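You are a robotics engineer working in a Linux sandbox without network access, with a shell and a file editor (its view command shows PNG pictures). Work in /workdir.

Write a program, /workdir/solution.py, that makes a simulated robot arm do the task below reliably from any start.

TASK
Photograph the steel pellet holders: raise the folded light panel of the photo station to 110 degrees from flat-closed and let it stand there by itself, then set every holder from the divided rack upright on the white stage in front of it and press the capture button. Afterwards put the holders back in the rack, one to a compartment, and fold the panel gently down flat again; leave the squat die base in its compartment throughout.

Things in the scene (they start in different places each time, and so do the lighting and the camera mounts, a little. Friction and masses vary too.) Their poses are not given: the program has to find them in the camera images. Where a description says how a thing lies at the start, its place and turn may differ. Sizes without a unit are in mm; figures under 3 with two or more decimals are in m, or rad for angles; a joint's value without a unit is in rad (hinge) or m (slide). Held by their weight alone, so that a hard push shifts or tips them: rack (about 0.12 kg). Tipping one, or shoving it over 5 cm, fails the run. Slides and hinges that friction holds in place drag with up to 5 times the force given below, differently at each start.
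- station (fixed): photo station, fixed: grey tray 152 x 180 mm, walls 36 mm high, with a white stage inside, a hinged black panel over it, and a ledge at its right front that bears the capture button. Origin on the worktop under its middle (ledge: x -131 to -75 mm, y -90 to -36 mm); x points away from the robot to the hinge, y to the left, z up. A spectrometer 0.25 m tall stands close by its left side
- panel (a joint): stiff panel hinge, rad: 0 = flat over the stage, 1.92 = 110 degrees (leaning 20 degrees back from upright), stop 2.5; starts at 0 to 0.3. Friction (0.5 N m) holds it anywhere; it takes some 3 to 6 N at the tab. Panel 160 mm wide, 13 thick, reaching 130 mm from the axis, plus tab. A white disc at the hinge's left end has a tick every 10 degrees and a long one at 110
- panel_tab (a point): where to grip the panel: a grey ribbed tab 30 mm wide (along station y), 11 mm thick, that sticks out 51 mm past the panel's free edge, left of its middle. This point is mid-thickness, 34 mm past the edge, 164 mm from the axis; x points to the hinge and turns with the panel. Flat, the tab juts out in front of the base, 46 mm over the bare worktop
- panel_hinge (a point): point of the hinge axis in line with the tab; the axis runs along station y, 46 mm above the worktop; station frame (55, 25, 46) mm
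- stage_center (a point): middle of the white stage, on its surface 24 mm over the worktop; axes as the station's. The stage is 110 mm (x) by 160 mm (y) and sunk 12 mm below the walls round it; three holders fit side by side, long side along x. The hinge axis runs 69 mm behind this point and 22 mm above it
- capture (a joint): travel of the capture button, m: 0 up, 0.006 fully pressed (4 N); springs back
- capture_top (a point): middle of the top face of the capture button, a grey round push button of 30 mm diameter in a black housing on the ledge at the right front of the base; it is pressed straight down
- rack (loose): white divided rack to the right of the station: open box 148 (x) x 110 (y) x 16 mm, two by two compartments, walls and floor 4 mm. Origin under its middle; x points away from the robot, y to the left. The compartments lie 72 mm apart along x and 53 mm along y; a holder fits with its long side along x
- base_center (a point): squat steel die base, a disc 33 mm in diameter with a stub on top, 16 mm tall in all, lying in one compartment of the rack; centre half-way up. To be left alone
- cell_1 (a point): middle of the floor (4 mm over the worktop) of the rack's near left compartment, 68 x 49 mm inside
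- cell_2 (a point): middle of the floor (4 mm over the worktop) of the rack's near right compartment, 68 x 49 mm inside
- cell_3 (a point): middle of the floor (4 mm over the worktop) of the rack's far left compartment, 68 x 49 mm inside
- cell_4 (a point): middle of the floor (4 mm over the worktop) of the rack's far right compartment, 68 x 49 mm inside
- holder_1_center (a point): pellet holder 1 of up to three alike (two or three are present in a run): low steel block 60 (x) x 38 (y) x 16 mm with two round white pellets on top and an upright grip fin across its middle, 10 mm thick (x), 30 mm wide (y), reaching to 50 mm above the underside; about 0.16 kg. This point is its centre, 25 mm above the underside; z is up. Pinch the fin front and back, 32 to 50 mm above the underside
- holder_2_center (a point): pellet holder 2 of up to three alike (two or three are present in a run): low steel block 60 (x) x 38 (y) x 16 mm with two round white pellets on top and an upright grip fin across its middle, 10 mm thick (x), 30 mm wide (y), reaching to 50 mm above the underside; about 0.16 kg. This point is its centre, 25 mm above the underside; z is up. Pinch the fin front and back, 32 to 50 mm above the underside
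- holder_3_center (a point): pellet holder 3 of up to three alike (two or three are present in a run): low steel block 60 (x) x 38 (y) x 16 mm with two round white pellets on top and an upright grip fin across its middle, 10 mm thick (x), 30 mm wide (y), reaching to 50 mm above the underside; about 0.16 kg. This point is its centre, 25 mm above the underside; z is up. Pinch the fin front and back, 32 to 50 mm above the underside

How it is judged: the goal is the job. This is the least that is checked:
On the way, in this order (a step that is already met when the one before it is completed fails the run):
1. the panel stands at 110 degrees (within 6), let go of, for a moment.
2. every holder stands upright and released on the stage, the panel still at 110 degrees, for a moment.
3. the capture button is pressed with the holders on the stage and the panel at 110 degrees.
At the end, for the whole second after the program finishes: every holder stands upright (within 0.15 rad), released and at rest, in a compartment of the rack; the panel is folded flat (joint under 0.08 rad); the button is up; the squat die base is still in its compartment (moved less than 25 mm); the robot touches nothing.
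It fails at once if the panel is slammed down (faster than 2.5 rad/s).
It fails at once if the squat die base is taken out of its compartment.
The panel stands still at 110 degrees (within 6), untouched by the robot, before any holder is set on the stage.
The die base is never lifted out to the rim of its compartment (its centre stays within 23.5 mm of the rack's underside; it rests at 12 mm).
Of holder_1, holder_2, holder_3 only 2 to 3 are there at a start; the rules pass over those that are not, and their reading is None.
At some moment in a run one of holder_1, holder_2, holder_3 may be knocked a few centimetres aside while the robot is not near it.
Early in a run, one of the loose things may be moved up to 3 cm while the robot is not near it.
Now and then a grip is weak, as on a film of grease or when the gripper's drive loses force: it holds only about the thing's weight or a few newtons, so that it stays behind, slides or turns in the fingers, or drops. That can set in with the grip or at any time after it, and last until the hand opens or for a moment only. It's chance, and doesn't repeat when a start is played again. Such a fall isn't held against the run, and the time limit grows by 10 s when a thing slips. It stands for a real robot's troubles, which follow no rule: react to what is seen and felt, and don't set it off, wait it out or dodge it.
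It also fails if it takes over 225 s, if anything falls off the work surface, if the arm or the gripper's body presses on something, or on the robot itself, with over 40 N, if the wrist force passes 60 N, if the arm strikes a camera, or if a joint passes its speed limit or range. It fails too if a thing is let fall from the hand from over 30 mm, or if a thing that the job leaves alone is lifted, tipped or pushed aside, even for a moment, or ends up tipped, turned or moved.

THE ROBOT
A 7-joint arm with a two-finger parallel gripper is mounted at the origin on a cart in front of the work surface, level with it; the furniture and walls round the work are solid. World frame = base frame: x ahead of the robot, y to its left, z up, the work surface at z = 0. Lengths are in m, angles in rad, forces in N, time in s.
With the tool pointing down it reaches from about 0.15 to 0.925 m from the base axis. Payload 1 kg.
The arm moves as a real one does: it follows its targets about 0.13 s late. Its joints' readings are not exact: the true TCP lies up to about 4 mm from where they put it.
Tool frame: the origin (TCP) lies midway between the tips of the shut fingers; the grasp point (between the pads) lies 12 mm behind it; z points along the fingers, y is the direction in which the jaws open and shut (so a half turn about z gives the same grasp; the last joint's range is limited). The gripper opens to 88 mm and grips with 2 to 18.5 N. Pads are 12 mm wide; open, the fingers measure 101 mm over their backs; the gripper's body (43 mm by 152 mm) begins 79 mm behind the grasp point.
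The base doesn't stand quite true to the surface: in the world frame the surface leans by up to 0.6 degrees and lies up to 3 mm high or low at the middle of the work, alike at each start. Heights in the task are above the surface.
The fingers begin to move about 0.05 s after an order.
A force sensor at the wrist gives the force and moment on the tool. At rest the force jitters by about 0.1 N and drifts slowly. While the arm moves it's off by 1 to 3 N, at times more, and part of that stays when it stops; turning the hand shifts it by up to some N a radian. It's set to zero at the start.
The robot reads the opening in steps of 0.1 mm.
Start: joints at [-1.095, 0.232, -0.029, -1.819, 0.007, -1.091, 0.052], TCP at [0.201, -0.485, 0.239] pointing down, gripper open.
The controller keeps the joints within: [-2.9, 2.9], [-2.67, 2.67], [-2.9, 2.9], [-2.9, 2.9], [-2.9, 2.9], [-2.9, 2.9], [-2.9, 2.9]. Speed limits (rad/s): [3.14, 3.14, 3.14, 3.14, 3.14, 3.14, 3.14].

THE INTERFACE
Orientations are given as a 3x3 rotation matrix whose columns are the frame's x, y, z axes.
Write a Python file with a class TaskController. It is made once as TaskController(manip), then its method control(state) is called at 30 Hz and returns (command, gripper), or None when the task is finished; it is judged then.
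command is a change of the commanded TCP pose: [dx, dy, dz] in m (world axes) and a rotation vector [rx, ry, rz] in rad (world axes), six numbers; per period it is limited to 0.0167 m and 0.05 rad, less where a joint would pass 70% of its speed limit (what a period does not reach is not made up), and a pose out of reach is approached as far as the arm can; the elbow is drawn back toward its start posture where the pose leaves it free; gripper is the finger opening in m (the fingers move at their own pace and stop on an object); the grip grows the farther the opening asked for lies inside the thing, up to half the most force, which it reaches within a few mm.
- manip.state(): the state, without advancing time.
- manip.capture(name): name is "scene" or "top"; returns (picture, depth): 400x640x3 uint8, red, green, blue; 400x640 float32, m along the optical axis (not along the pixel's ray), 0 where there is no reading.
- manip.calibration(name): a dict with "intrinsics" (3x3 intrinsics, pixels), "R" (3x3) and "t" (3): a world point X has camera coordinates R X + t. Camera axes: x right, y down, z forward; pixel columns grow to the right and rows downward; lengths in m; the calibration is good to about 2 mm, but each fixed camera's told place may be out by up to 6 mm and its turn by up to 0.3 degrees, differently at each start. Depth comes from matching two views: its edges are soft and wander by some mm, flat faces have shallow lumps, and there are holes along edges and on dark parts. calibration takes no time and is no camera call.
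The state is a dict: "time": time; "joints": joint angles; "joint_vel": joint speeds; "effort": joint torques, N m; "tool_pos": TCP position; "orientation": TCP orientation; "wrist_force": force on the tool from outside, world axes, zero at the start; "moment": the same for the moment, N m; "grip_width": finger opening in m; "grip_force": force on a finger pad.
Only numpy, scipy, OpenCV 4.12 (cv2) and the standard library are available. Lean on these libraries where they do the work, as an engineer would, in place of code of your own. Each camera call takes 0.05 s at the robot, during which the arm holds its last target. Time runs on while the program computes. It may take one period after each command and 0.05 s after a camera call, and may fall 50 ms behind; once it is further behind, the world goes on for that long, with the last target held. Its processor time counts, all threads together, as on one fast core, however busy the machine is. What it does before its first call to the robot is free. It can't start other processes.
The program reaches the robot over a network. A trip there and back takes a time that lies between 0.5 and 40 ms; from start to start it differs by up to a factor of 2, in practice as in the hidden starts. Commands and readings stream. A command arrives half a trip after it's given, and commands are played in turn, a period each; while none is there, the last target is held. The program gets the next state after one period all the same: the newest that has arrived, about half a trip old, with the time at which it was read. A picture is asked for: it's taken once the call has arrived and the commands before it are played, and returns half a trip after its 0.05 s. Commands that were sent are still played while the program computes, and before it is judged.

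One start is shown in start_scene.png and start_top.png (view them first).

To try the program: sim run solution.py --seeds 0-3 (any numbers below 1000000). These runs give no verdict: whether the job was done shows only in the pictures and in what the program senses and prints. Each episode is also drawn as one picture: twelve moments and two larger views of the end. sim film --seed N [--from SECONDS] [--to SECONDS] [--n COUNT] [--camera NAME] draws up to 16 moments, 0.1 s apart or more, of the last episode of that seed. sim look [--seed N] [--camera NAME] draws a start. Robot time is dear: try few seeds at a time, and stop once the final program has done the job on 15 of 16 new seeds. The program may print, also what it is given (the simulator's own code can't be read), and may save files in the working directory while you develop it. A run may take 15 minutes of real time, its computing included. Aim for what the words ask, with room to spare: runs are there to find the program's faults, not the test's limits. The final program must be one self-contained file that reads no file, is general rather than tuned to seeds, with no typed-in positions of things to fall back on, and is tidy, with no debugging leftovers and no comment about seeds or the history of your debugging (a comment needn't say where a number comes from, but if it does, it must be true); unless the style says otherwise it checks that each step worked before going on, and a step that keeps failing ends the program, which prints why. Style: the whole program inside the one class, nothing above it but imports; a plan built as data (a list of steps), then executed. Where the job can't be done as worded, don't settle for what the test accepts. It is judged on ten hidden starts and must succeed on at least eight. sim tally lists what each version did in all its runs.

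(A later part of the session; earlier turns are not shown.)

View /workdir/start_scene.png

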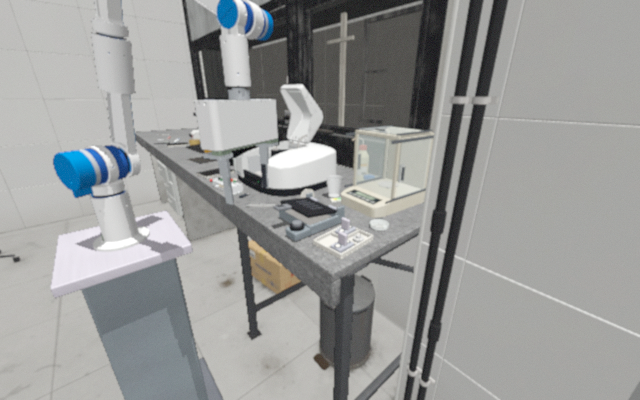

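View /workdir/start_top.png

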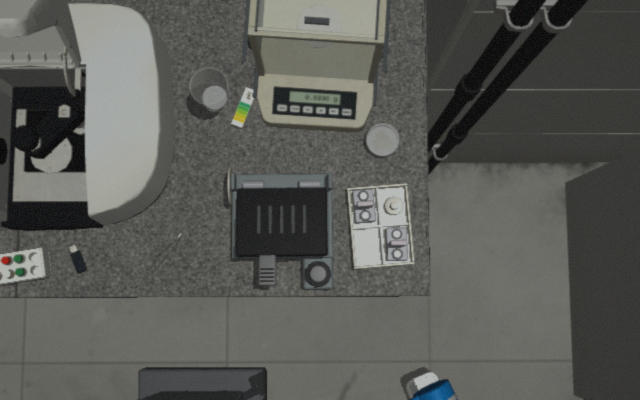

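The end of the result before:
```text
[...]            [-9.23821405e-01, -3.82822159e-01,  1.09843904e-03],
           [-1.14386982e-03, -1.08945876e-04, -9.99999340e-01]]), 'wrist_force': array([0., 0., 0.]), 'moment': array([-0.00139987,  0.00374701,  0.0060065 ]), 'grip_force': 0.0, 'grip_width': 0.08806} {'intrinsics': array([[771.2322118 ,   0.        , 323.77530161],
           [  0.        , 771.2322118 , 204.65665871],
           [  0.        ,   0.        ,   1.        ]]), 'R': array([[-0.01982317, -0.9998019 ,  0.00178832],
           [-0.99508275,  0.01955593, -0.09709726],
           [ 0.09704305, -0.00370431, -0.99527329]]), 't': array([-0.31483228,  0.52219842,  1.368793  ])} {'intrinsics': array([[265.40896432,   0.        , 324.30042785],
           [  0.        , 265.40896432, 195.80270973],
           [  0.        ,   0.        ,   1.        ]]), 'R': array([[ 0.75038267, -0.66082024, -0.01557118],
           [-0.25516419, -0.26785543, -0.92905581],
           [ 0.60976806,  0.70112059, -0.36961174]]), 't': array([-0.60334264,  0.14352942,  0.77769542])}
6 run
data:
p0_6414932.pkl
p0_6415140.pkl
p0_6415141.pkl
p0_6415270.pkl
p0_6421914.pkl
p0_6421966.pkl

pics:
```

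```bash
cd /workdir; cat > v.py <<'E'
import pickle,glob,numpy as np,cv2
def ortho(rgb,dep,cal,x0=.3,x1=.66,y0=-.55,y1=-.13,res=.0005,z=0.03):
    K,R,t=cal['intrinsics'],cal['R'],cal['t']
    xs=np.arange(x1,x0,-res);ys=np.arange(y1,y0,-res)
    X,Y=np.meshgrid(xs,ys,indexing='ij')
    P=np.stack([X,Y,0*X+z],-1)@R.T+t
    uv=(P@K.T);uv=(uv[...,:2]/uv[...,2:]).astype(np.float32)
    v,u=np.mgrid[:400,:640]
    W=((np.stack([u,v,np.ones_like(u)],-1)@np.linalg.inv(K).T)*dep[...,None]-t)@R
    h=np.where(dep>0,W[...,2],np.nan).astype(np.float32)
    return cv2.remap(rgb,uv,None,cv2.INTER_CUBIC),cv2.remap(h,uv,None,cv2.INTER_NEAREST)
def hc(h,lo=-.01,hi=.08):
    c=cv2.applyColorMap(np.clip(np.nan_to_num((h-lo)/(hi-lo))*255,0,255).astype(np.uint8),cv2.COLORMAP_TURBO);c[np.isnan(h)]=0;return c
if __name__=='__main__':
  rows=[]
  for i,f in enumerate(sorted(glob.glob('data/p0*'))):
    d=pickle.load(open(f,'rb'))
    rgb=np.mean([a for a,b in d['top']],0).astype(np.uint8)
    o,h=ortho(rgb,d['top'][0][1],d['top_cal'],res=.0006)
    rows.append(np.hstack([o[...,::-1],hc(h)]))
    ds=np.array([b for a,b in d['top']]);ds[ds==0]=np.nan
    print(np.nanmedian(np.nanstd(ds,0)), -d['top_cal']['R'].T@d['top_cal']['t'],-d['scene_cal']['R'].T@d['scene_cal']['t'], np.std([a for a,b in d['top']],0).mean())
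  cv2.imwrite('a.png',np.vstack(rows[:3]));cv2.imwrite('b.png',np.vstack(rows[3:]))
E
python3 v.py 2>/dev/null
```

View /workdir/a.png

View /workdir/b.png

```text
0.003535933 [ 0.39022799 -0.32582796  1.41581964] [ 0.00360423 -0.93347579  0.41875377] 1.350561119180485
0.0035057804 [ 0.40546136 -0.32625277  1.4106859 ] [ 0.0131713  -0.92180075  0.42298907] 1.3682061642672014
0.0034719768 [ 0.40386028 -0.31829599  1.38690724] [ 0.02442055 -0.91478946  0.41276649] 1.3762041113045174
0.0033321988 [ 0.40409892 -0.30760654  1.39139297] [ 0.00824068 -0.93317362  0.41014626] 1.333643248051928
0.0034648767 [ 0.38055782 -0.31991156  1.41359017] [ 0.0151476  -0.90551417  0.41139744] 1.4088763514224205
0.003295426 [ 0.40603907 -0.32008839  1.38349728] [ 0.01969745 -0.91099404  0.43443818] 1.357525693578884
```

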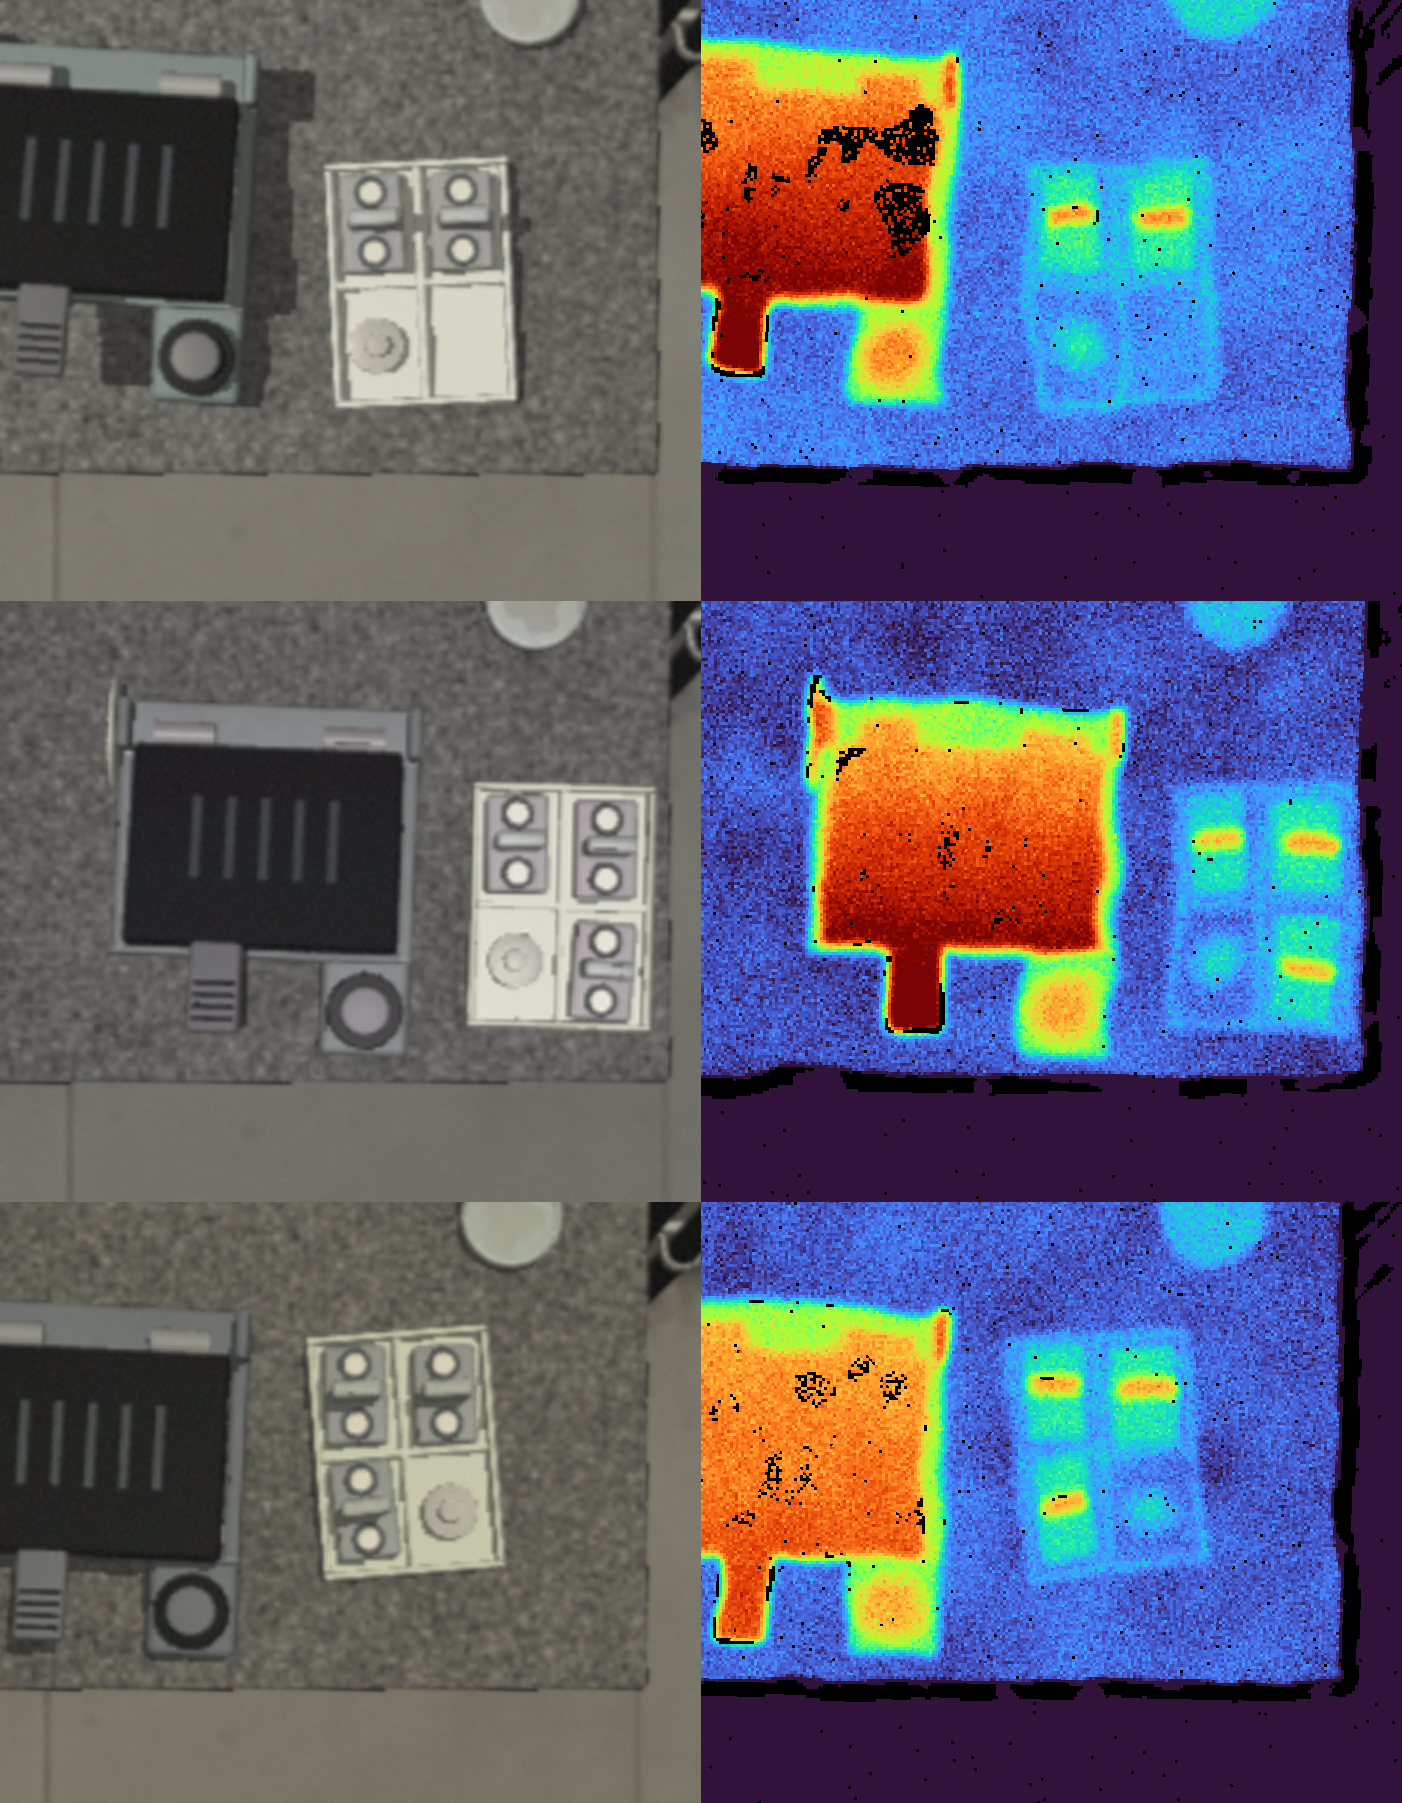

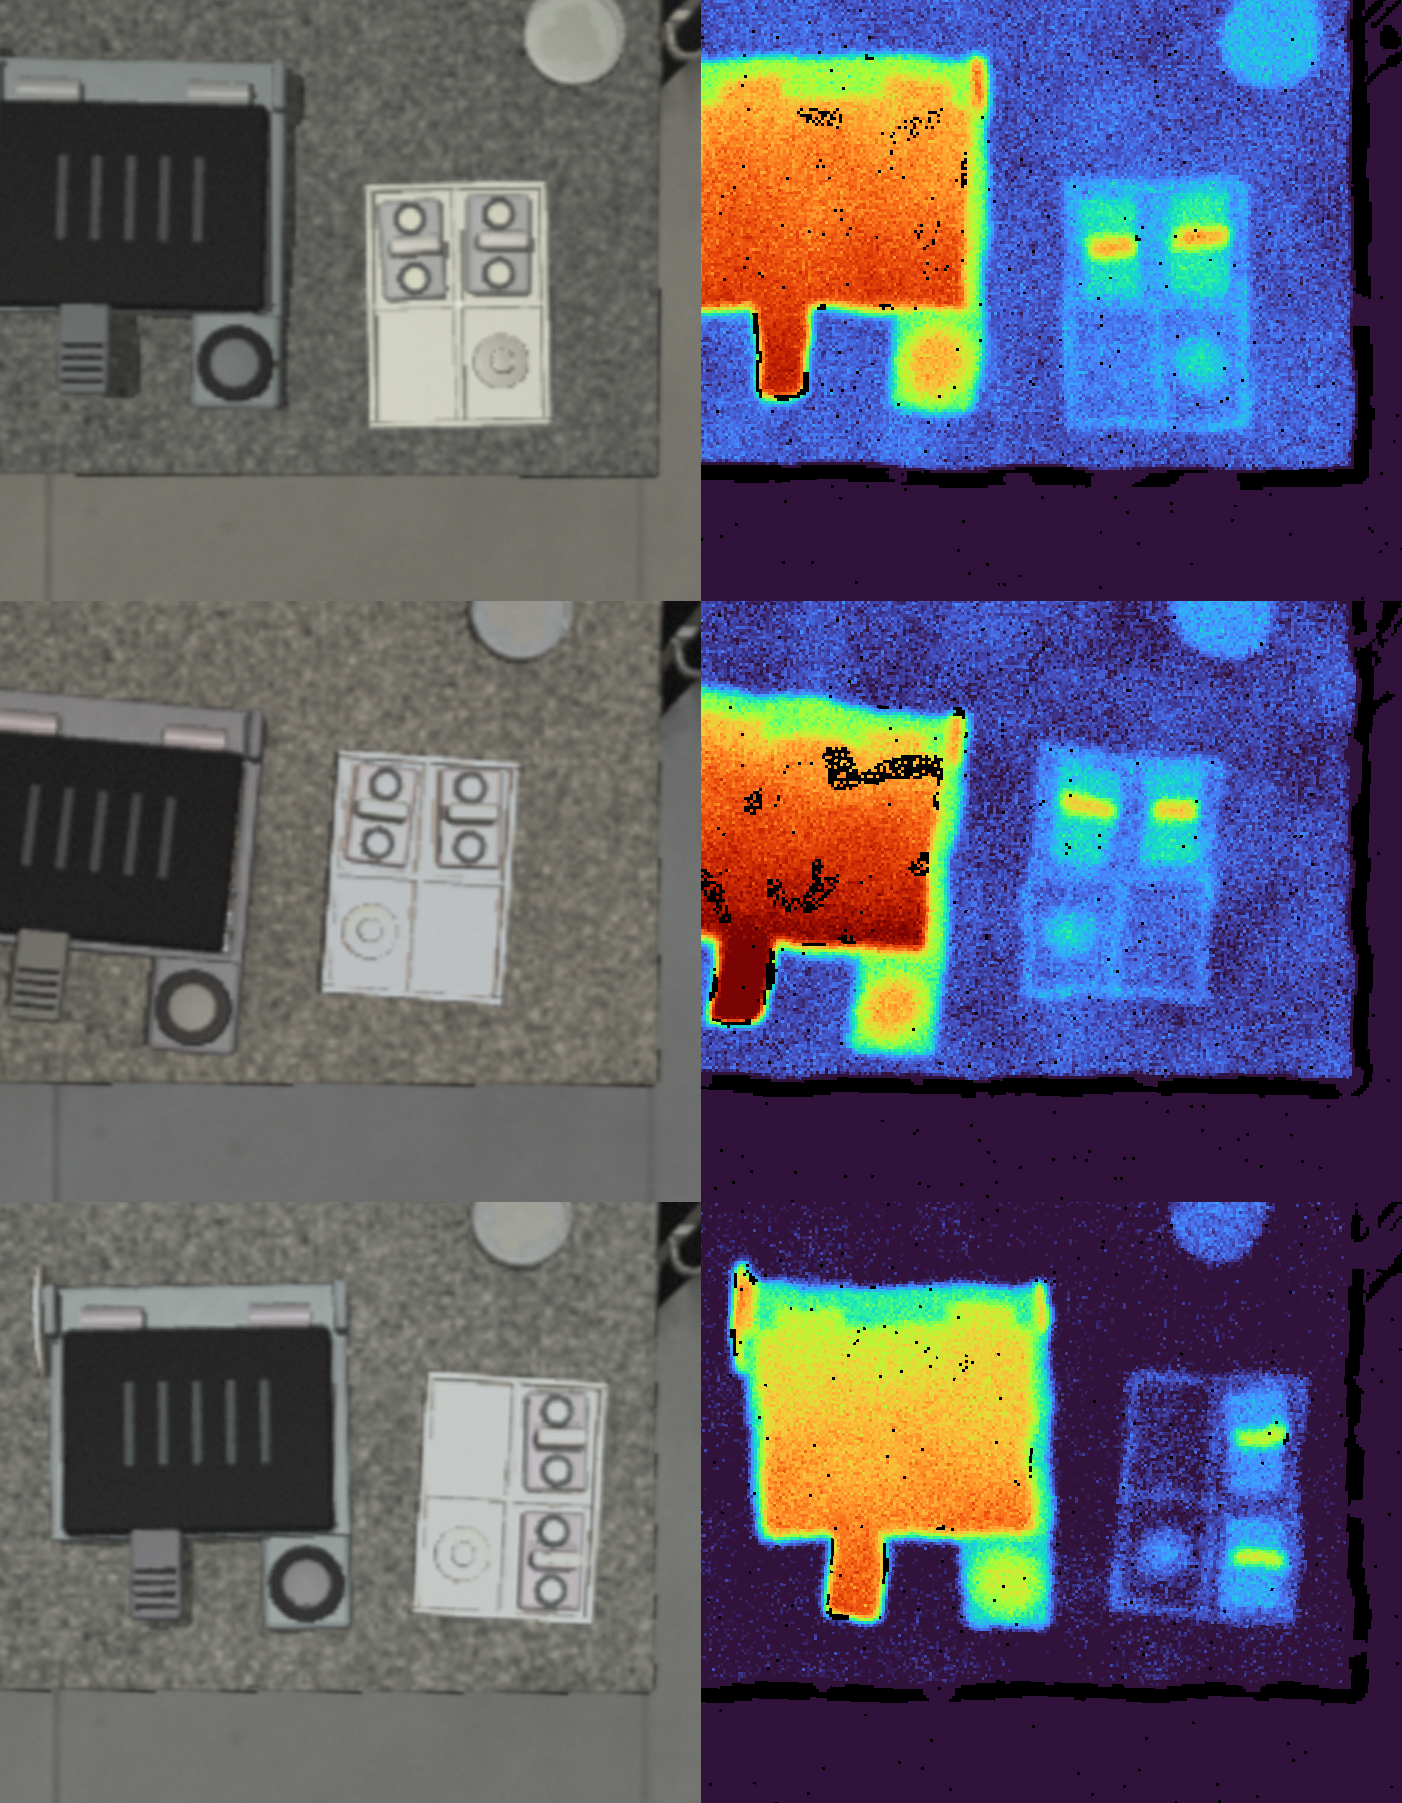

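```bash
cd /workdir; cat > v2.py <<'E'
from v import *
fs=sorted(glob.glob('data/p0*'))
def cloud(dep,cal):
    K,R,t=cal['intrinsics'],cal['R'],cal['t'];v,u=np.mgrid[:400,:640]
    return ((np.stack([u,v,np.ones_like(u)],-1)@np.linalg.inv(K).T)*dep[...,None]-t)@R
d=pickle.load(open(fs[0],'rb'))
out=[]
for n in ('top','scene'):
    ds=np.array([b for a,b in d[n]]);ds[ds==0]=np.nan;dep=np.nanmedian(ds,0)
    W=cloud(dep,d[n+'_cal']).reshape(-1,3);W=W[np.isfinite(W[:,2])]
    H=np.full((500,600),np.nan);i=((0.95-W[:,0])/.002).astype(int);j=((.3-W[:,1])/.002).astype(int)
    ok=(i>=0)&(i<500)&(j>=0)&(j<600);o=np.argsort(W[ok,2]);H[i[ok][o],j[ok][o]]=W[ok,2][o]
    c=hc(H,-.02,.4)
    for x in np.arange(0,.95,.1): cv2.putText(c,'%.1f'%x,(0,int((.95-x)/.002)),0,.4,(255,255,255))
    for y in np.arange(-.8,.3,.1): cv2.putText(c,'|%.1f'%y,(int((.3-y)/.002),495),0,.4,(255,255,255))
    out.append(c)
rgb=np.mean([a for a,b in d['scene']],0).astype(np.uint8)
z=cv2.resize(rgb[130:280,190:430,::-1],(1200,750),interpolation=cv2.INTER_CUBIC)
cv2.imwrite('a.png',np.vstack([np.hstack(out),z]))
E
python3 v2.py 2>/dev/null; sim look --seed 0 --camera foo
```

View /workdir/a.png

```text
refused: cameras: scene, top
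```

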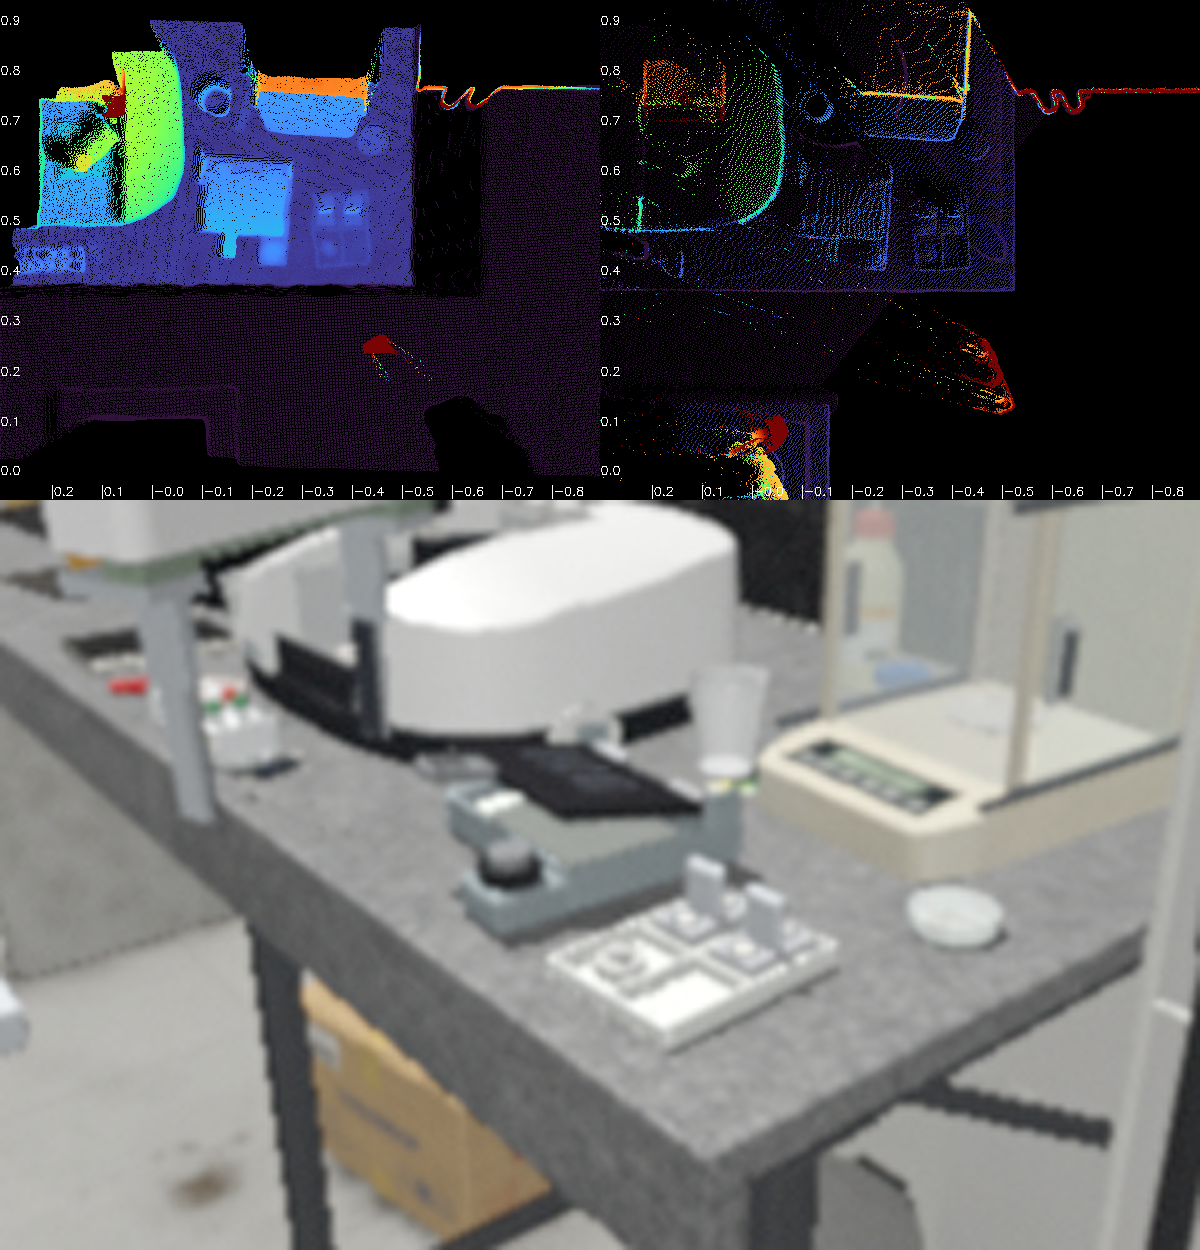

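```bash
cd /workdir; cat > solution.py <<'E'
import cv2
import numpy as np
from scipy import ndimage, optimize
from scipy.spatial.transform import Rotation


class TaskController:
    PERIOD = 1 / 30
    HINGE = np.array([0.055, 0.025, 0.046])
    BUTTON = np.array([-0.103, -0.063, 0.055])
    PIXEL = 0.002

    def __init__(self, manip):
        self.manip = manip
        cal = manip.calibration("top")
        self.K, self.R, self.t = (np.array(cal[k], float) for k in ("intrinsics", "R", "t"))
        self.eye = -self.R.T @ self.t
        v, u = np.mgrid[:400, :640]
        self.rays = np.stack([u, v, np.ones_like(u)], -1) @ np.linalg.inv(self.K).T @ self.R
        footprint = (self.eye - self.rays * self.eye[2] / self.rays[..., 2:])[..., :2]
        low, high = footprint.min((0, 1)), footprint.max((0, 1))
        self.grid = np.stack(np.meshgrid(*(np.arange(a, b, self.PIXEL) for a, b in zip(low, high)), indexing="ij"), -1)
        self.script = self._run()
        self.state = None
        self.grip = 0.088

    def control(self, state):
        self.state = state
        return next(self.script, None)

    @staticmethod
    def _turn(yaw):
        c, s = np.cos(yaw), np.sin(yaw)
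        return np.array([[c, -s, 0], [s, c, 0], [0, 0, 1]])

    def _to_world(self, pose, points):
        return np.asarray(points) @ self._turn(pose[2]).T + [pose[0], pose[1], 0]

    def _to_local(self, pose, points):
        return (np.asarray(points) - [pose[0], pose[1], 0]) @ self._turn(pose[2])

    def _panel_point(self, angle, radius, y, above=0.0):
        c, s = np.cos(angle), np.sin(angle)
        return np.array([self.HINGE[0] - radius * c + above * s, y, self.HINGE[2] + radius * s + above * c])

    def _tool(self, yaw, tilt=0.0):
        return (Rotation.from_euler("z", yaw) * Rotation.from_euler("y", -tilt) * Rotation.from_euler("x", np.pi)).as_matrix()

    # vision
    def _snap(self, frames=3):
        shots = [self.manip.capture("top") for _ in range(frames)]
        self.gray = np.mean([cv2.cvtColor(rgb, cv2.COLOR_RGB2GRAY) for rgb, _ in shots], 0, dtype=np.float32)
        depths = np.array([depth for _, depth in shots])
        count = (depths > 0).sum(0)
        self.depth = np.where(count > 0, depths.sum(0) / np.maximum(count, 1), np.nan)
        self.cloud = self.eye + self.rays * self.depth[..., None]

    def _pixels(self, points):
        uvw = (points @ self.R.T + self.t) @ self.K.T
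        return uvw[..., :2] / uvw[..., 2:]

    def _sample(self, image, points):
        uv = self._pixels(points)
        return ndimage.map_coordinates(image, [uv[..., 1], uv[..., 0]], order=1, mode="nearest")

    @staticmethod
    def _line(a, b, normal):
        count = max(int(np.linalg.norm(np.subtract(b, a)) / 0.002), 3)
        return np.stack([np.linspace(a, b, count), np.tile(normal, (count, 1))])

    @staticmethod
    def _circle(centre, radius, sign):
        a = np.linspace(0, 2 * np.pi, max(int(radius * 3000), 24), endpoint=False)
        out = np.stack([np.cos(a), np.sin(a), 0 * a], -1)
        return np.stack([np.add(centre, radius * out), sign * out])

    def _box(self, centre, half_x, half_y):
        corners = np.add(centre, [[half_x, half_y, 0], [-half_x, half_y, 0], [-half_x, -half_y, 0], [half_x, -half_y, 0]])
        inward = [[0, -1, 0], [1, 0, 0], [0, 1, 0], [-1, 0, 0]]
        return np.hstack([self._line(corners[i], corners[(i + 1) % 4], inward[i]) for i in range(4)])

    def _station_outline(self, angle):
        top = lambda radius, y: self._panel_point(angle, radius, y, 0.0065)
        return np.hstack([
            self._circle(self.BUTTON, 0.015, -1), self._circle(self.BUTTON - [0, 0, 0.005], 0.023, 1),
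            self._line(top(0.015, 0.08), top(0.125, 0.08), [0, 1, 0]),
            self._line(top(0.015, -0.08), top(0.125, -0.08), [0, -1, 0]),
            self._line(top(0.009, -0.075), top(0.009, 0.075), [1, 0, 0])])

    def _contrast(self, outline, pose, reach=0.0012):
        points, normals = outline
        light, dark = self._sample(self.gray, self._to_world(pose, [points + reach * normals, points - reach * normals]))
        return light, dark

    def _search(self, outline, yaws):
        points, normals = outline
        plane = np.dstack([self.grid, np.full(self.grid.shape[:2], points[:, 2].mean())])
        view = cv2.remap(np.log(self.gray + 10), self._pixels(plane).astype(np.float32), None, cv2.INTER_LINEAR, borderMode=cv2.BORDER_REPLICATE)
        slope = np.stack(np.gradient(cv2.GaussianBlur(view, (0, 0), 0.7)))
        slope /= np.hypot(np.hypot(*slope), 0.06)
        half = int(np.linalg.norm(points[:, :2], axis=1).max() / self.PIXEL) + 2
        scores = []
        for yaw in yaws:
            turn = self._turn(yaw).T
            cells = np.round((points @ turn)[:, :2] / self.PIXEL).astype(int) + half
            score = 0
            for axis in range(2):
                kernel = np.zeros((2 * half + 1,) * 2, np.float32)
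                np.add.at(kernel, tuple(cells.T), (normals @ turn)[:, axis] / len(points))
                score = score + cv2.filter2D(slope[axis], -1, kernel, borderType=cv2.BORDER_CONSTANT)
            scores.append(score)
        return np.array(scores)

    def _refine(self, outline, pose):
        def cost(p):
            light, dark = self._contrast(outline, p)
            return -np.mean(np.arcsinh((light - dark) / 30))
        simplex = pose + np.vstack([np.zeros(3), np.diag([0.0015, 0.0015, 0.02])])
        return optimize.minimize(cost, pose, method="Nelder-Mead", options=dict(initial_simplex=simplex, xatol=1e-4, fatol=1e-3)).x

    def _locate(self, outline, yaws):
        scores = self._search(outline, yaws)
        k, i, j = np.unravel_index(scores.argmax(), scores.shape)
        return self._refine(outline, np.array([*self.grid[i, j], yaws[k]])), scores[k, i, j]

    # motion
    def _send(self, position, orientation):
        step = np.concatenate([position - self.position, Rotation.from_matrix(orientation @ self.orientation.T).as_rotvec()])
        self.position, self.orientation = np.array(position), orientation
        yield step, self.grip

    def _wait(self, seconds):
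        for _ in range(round(seconds / self.PERIOD)):
            yield np.zeros(6), self.grip

    def _move(self, position, orientation=None, speed=0.25, turn_speed=0.9):
        p0, r0 = self.position, self.orientation
        turn = np.zeros(3) if orientation is None else Rotation.from_matrix(orientation @ r0.T).as_rotvec()
        distance = np.linalg.norm(position - p0)
        seconds = max(1.5 * distance / speed, 1.5 * np.linalg.norm(turn) / turn_speed, np.sqrt(6 * distance / 1.2), 0.1)
        for s in np.linspace(0, 1, int(seconds / self.PERIOD) + 2)[1:]:
            s = s * s * (3 - 2 * s)
            yield from self._send(p0 + s * (position - p0), Rotation.from_rotvec(s * turn).as_matrix() @ r0)

    def _run(self):
        yield
E
cat > t1.py <<'E'
import pickle,glob,time,numpy as np,cv2
from solution import *
class M:
    def __init__(s,d): s.d=d;s.i=0
    def calibration(s,n): return s.d[n+'_cal']
    def capture(s,n): s.i+=1;return s.d[n][s.i%len(s.d[n])]
def view(c,pose,z,hx=.14,hy=.11,res=.0004,img=None):
    X,Y=np.meshgrid(np.arange(hx,-hx,-res),np.arange(hy,-hy,-res),indexing='ij')
    P=c._to_world(pose,np.stack([X,Y,0*X+z],-1))
    return cv2.remap((c.gray if img is None else img).astype(np.float32),c._pixels(P).astype(np.float32),None,cv2.INTER_CUBIC if img is None else cv2.INTER_NEAREST)
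if __name__=='__main__':
  ims=[];pr=[]
  for f in sorted(glob.glob('data/p0*')):
    c=TaskController(M(pickle.load(open(f,'rb'))));t=time.process_time();c._snap();t1=time.process_time()
    yaws=np.arange(-.3,.31,.04)
    st,s1=c._locate(c._station_outline(.15),yaws);t2=time.process_time()
    rk,s2=c._locate(c._box([0,0,.012],.074,.055),yaws)
    pel=np.hstack([c._circle([0,0,.024],.0075,-1),c._circle([0,0,.024],.011,1)])
    sc=c._search(pel,[0])[0];pk=(sc==ndimage.maximum_filter(sc,7))&(sc>.3)
    print(st.round(4),s1,rk.round(4),s2,np.sort(sc[pk])[::-1].round(2),t1-t,t2-t1)
    ims.append(np.vstack([view(c,st,.052)*1.5,view(c,rk,.016,hx=.085)]))
    h=view(c,st,.052,img=c.cloud[...,2]);tb=np.nanmedian(h[:,:15]);
    i=lambda x:int((.14-x)/.0004);j=lambda y:int((.11-y)/.0004)
    print('   btn',np.nanmedian(h[i(-.095):i(-.111),j(-.055):j(-.071)])-tb,'tab',np.nanmedian(h[i(-.1):i(-.115),j(.032):j(.018)])-tb)
    for p in c.grid[pk&(sc>.5)]:
        q=c._refine(pel,np.array([*p,0]));print('      ',q[:2].round(4),[int(c._sample(c.gray,c._circle([*q[:2],.024],r,1)[0]).mean()) for r in np.arange(0.001,.016,.001)])
  cv2.imwrite('a.png',np.clip(np.hstack(ims[:2]+[np.mean(ims,0)]),0,255))
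E
python3 t1.py
```

View /workdir/a.png

```text
[ 0.5542 -0.1921 -0.0696] 0.94880176 [ 0.4923 -0.3828  0.0429] 0.89366996 [0.71 0.7  0.58 0.55 0.38 0.38 0.37 0.36 0.36 0.36 0.35 0.34 0.33 0.33
 0.33 0.32 0.32 0.32 0.32 0.31 0.31 0.31 0.3  0.3  0.3 ] 0.010007902000000013 0.23554128200000002
   btn 0.05238346 tab 0.0855898
       [ 0.5093 -0.3546] [213, 213, 212, 208, 194, 168, 134, 111, 109, 123, 137, 142, 143, 143, 147]
       [ 0.5105 -0.4078] [214, 213, 212, 208, 196, 170, 136, 111, 110, 124, 138, 143, 141, 140, 140]
       [ 0.5452 -0.3523] [213, 212, 212, 208, 194, 169, 135, 111, 108, 123, 142, 153, 158, 159, 159]
       [ 0.5467 -0.4069] [213, 213, 212, 208, 195, 169, 135, 112, 109, 123, 140, 150, 153, 153, 154]
[ 0.5216 -0.2902 -0.0524] 0.9467224 [ 0.4781 -0.4686 -0.0315] 0.9319279 [0.83 0.79 0.74 0.72 0.71 0.65 0.41 0.36 0.33 0.33 0.33 0.32 0.32 0.32
 0.32 0.31 0.31 0.3 ] 0.009294449999999843 0.2213413230000001
   btn 0.054979675 tab 0.094189994
       [ 0.4205 -0.4911] [227, 227, 226, 223, 211, 180, 140, 113, 110, 128, 146, 154, 154, 154, 156]
       [ 0.4564 -0.4939] [226, 226, 225, 222, 210, 181, 140, 111, 105, 121, 143, 158, 164, 168, 169]
       [ 0.4937 -0.4941] [224, 224, 223, 220, 208, 181, 139, 109, 106, 121, 141, 154, 159, 160, 158]
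       [ 0.4971 -0.4409] [226, 226, 226, 222, 208, 177, 140, 113, 111, 127, 143, 154, 161, 163, 163]
       [ 0.5298 -0.4948] [220, 220, 220, 216, 204, 176, 134, 105, 101, 116, 136, 151, 162, 168, 170]
       [ 0.5333 -0.4408] [223, 223, 222, 218, 205, 173, 134, 107, 104, 119, 138, 149, 154, 158, 162]
[ 0.5217 -0.1885 -0.0588] 0.9686762 [ 0.5117 -0.374   0.0763] 0.89717543 [0.67 0.66 0.66 0.66 0.52 0.51 0.42 0.4  0.39 0.36 0.34 0.34 0.34 0.34
 0.33 0.33 0.33 0.32 0.32 0.32 0.32 0.31 0.31 0.31 0.31 0.31 0.31 0.31
 0.3 ] 0.005605919000000181 0.22441887699999974
   btn 0.051258337 tab 0.064355716
       [ 0.4582 -0.3512] [207, 207, 206, 201, 188, 161, 127, 102, 96, 104, 117, 126, 131, 133, 134]
       [ 0.4939 -0.3465] [207, 207, 205, 201, 188, 161, 127, 103, 99, 109, 124, 134, 141, 147, 151]
       [ 0.5278 -0.344 ] [206, 206, 205, 201, 188, 162, 128, 104, 97, 107, 117, 121, 121, 121, 123]
       [ 0.5282 -0.3981] [207, 207, 206, 201, 188, 160, 127, 102, 97, 105, 117, 123, 125, 126, 130]
       [ 0.564 -0.396] [207, 206, 205, 201, 189, 163, 129, 105, 100, 111, 128, 141, 149, 155, 156]
       [ 0.5634 -0.3428] [205, 205, 204, 200, 187, 160, 127, 104, 100, 111, 125, 134, 137, 140, 142]
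[ 0.5477 -0.2118 -0.0338] 0.9616316 [ 0.4786 -0.4057  0.019 ] 0.93653274 [0.74 0.69 0.65 0.64 0.41 0.35 0.35 0.34 0.33 0.32 0.32 0.32 0.32 0.32
 0.31 0.31 0.31 0.31 0.31 0.31 0.31 0.31 0.31 0.31 0.3 ] 0.007216886999999783 0.21470686600000022
   btn 0.050497916 tab 0.07052914
       [ 0.4932 -0.3789] [210, 210, 209, 204, 191, 165, 132, 110, 111, 128, 146, 154, 157, 159, 158]
       [ 0.4964 -0.4296] [205, 205, 204, 200, 188, 162, 132, 109, 110, 126, 142, 151, 151, 149, 151]
       [ 0.5294 -0.3761] [208, 208, 207, 204, 192, 167, 132, 108, 109, 128, 149, 163, 172, 176, 178]
       [ 0.5325 -0.4296] [204, 204, 203, 198, 187, 161, 129, 106, 107, 124, 144, 158, 165, 169, 169]
[ 0.5254 -0.1937 -0.1007] 0.9482722 [ 0.4961 -0.383  -0.0733] 0.8937235 [0.61 0.59 0.52 0.5  0.39 0.37 0.36 0.36 0.35 0.34 0.33 0.33 0.33 0.33
 0.32 0.32 0.31 0.31 0.31 0.31 0.31 0.3  0.3  0.3  0.3  0.3 ] 0.010594380999999764 0.2260217520000003
   btn 0.053815052 tab 0.092207305
       [ 0.513  -0.4118] [190, 190, 189, 184, 172, 148, 122, 107, 114, 136, 156, 166, 167, 166, 162]
       [ 0.5487 -0.4125] [190, 190, 189, 185, 173, 150, 125, 108, 111, 130, 151, 165, 170, 173, 174]
       [ 0.5508 -0.3614] [191, 190, 189, 185, 174, 151, 123, 105, 109, 129, 153, 169, 176, 176, 173]
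[ 0.534  -0.2502  0.0059] 0.97580504 [ 0.4838 -0.4375 -0.0635] 0.89754 [0.66 0.59 0.56 0.5  0.38 0.38 0.37 0.36 0.36 0.35 0.35 0.34 0.34 0.33
 0.33 0.33 0.33 0.32 0.32 0.32 0.31] 0.005874048999999992 0.22185366600000034
   btn 0.052171778 tab 0.075183004
       [ 0.4268 -0.4609] [198, 198, 198, 193, 180, 157, 129, 112, 114, 133, 150, 159, 162, 162, 165]
       [ 0.4631 -0.4625] [198, 198, 197, 193, 181, 156, 125, 107, 110, 129, 149, 163, 172, 175, 177]
       [ 0.535  -0.4647] [198, 198, 197, 192, 178, 153, 125, 109, 113, 129, 151, 166, 171, 173, 171]
[ WARN:0@4.017] global loadsave.cpp:1063 imwrite_ Unsupported depth image for selected encoder is fallbacked to CV_8U.
```

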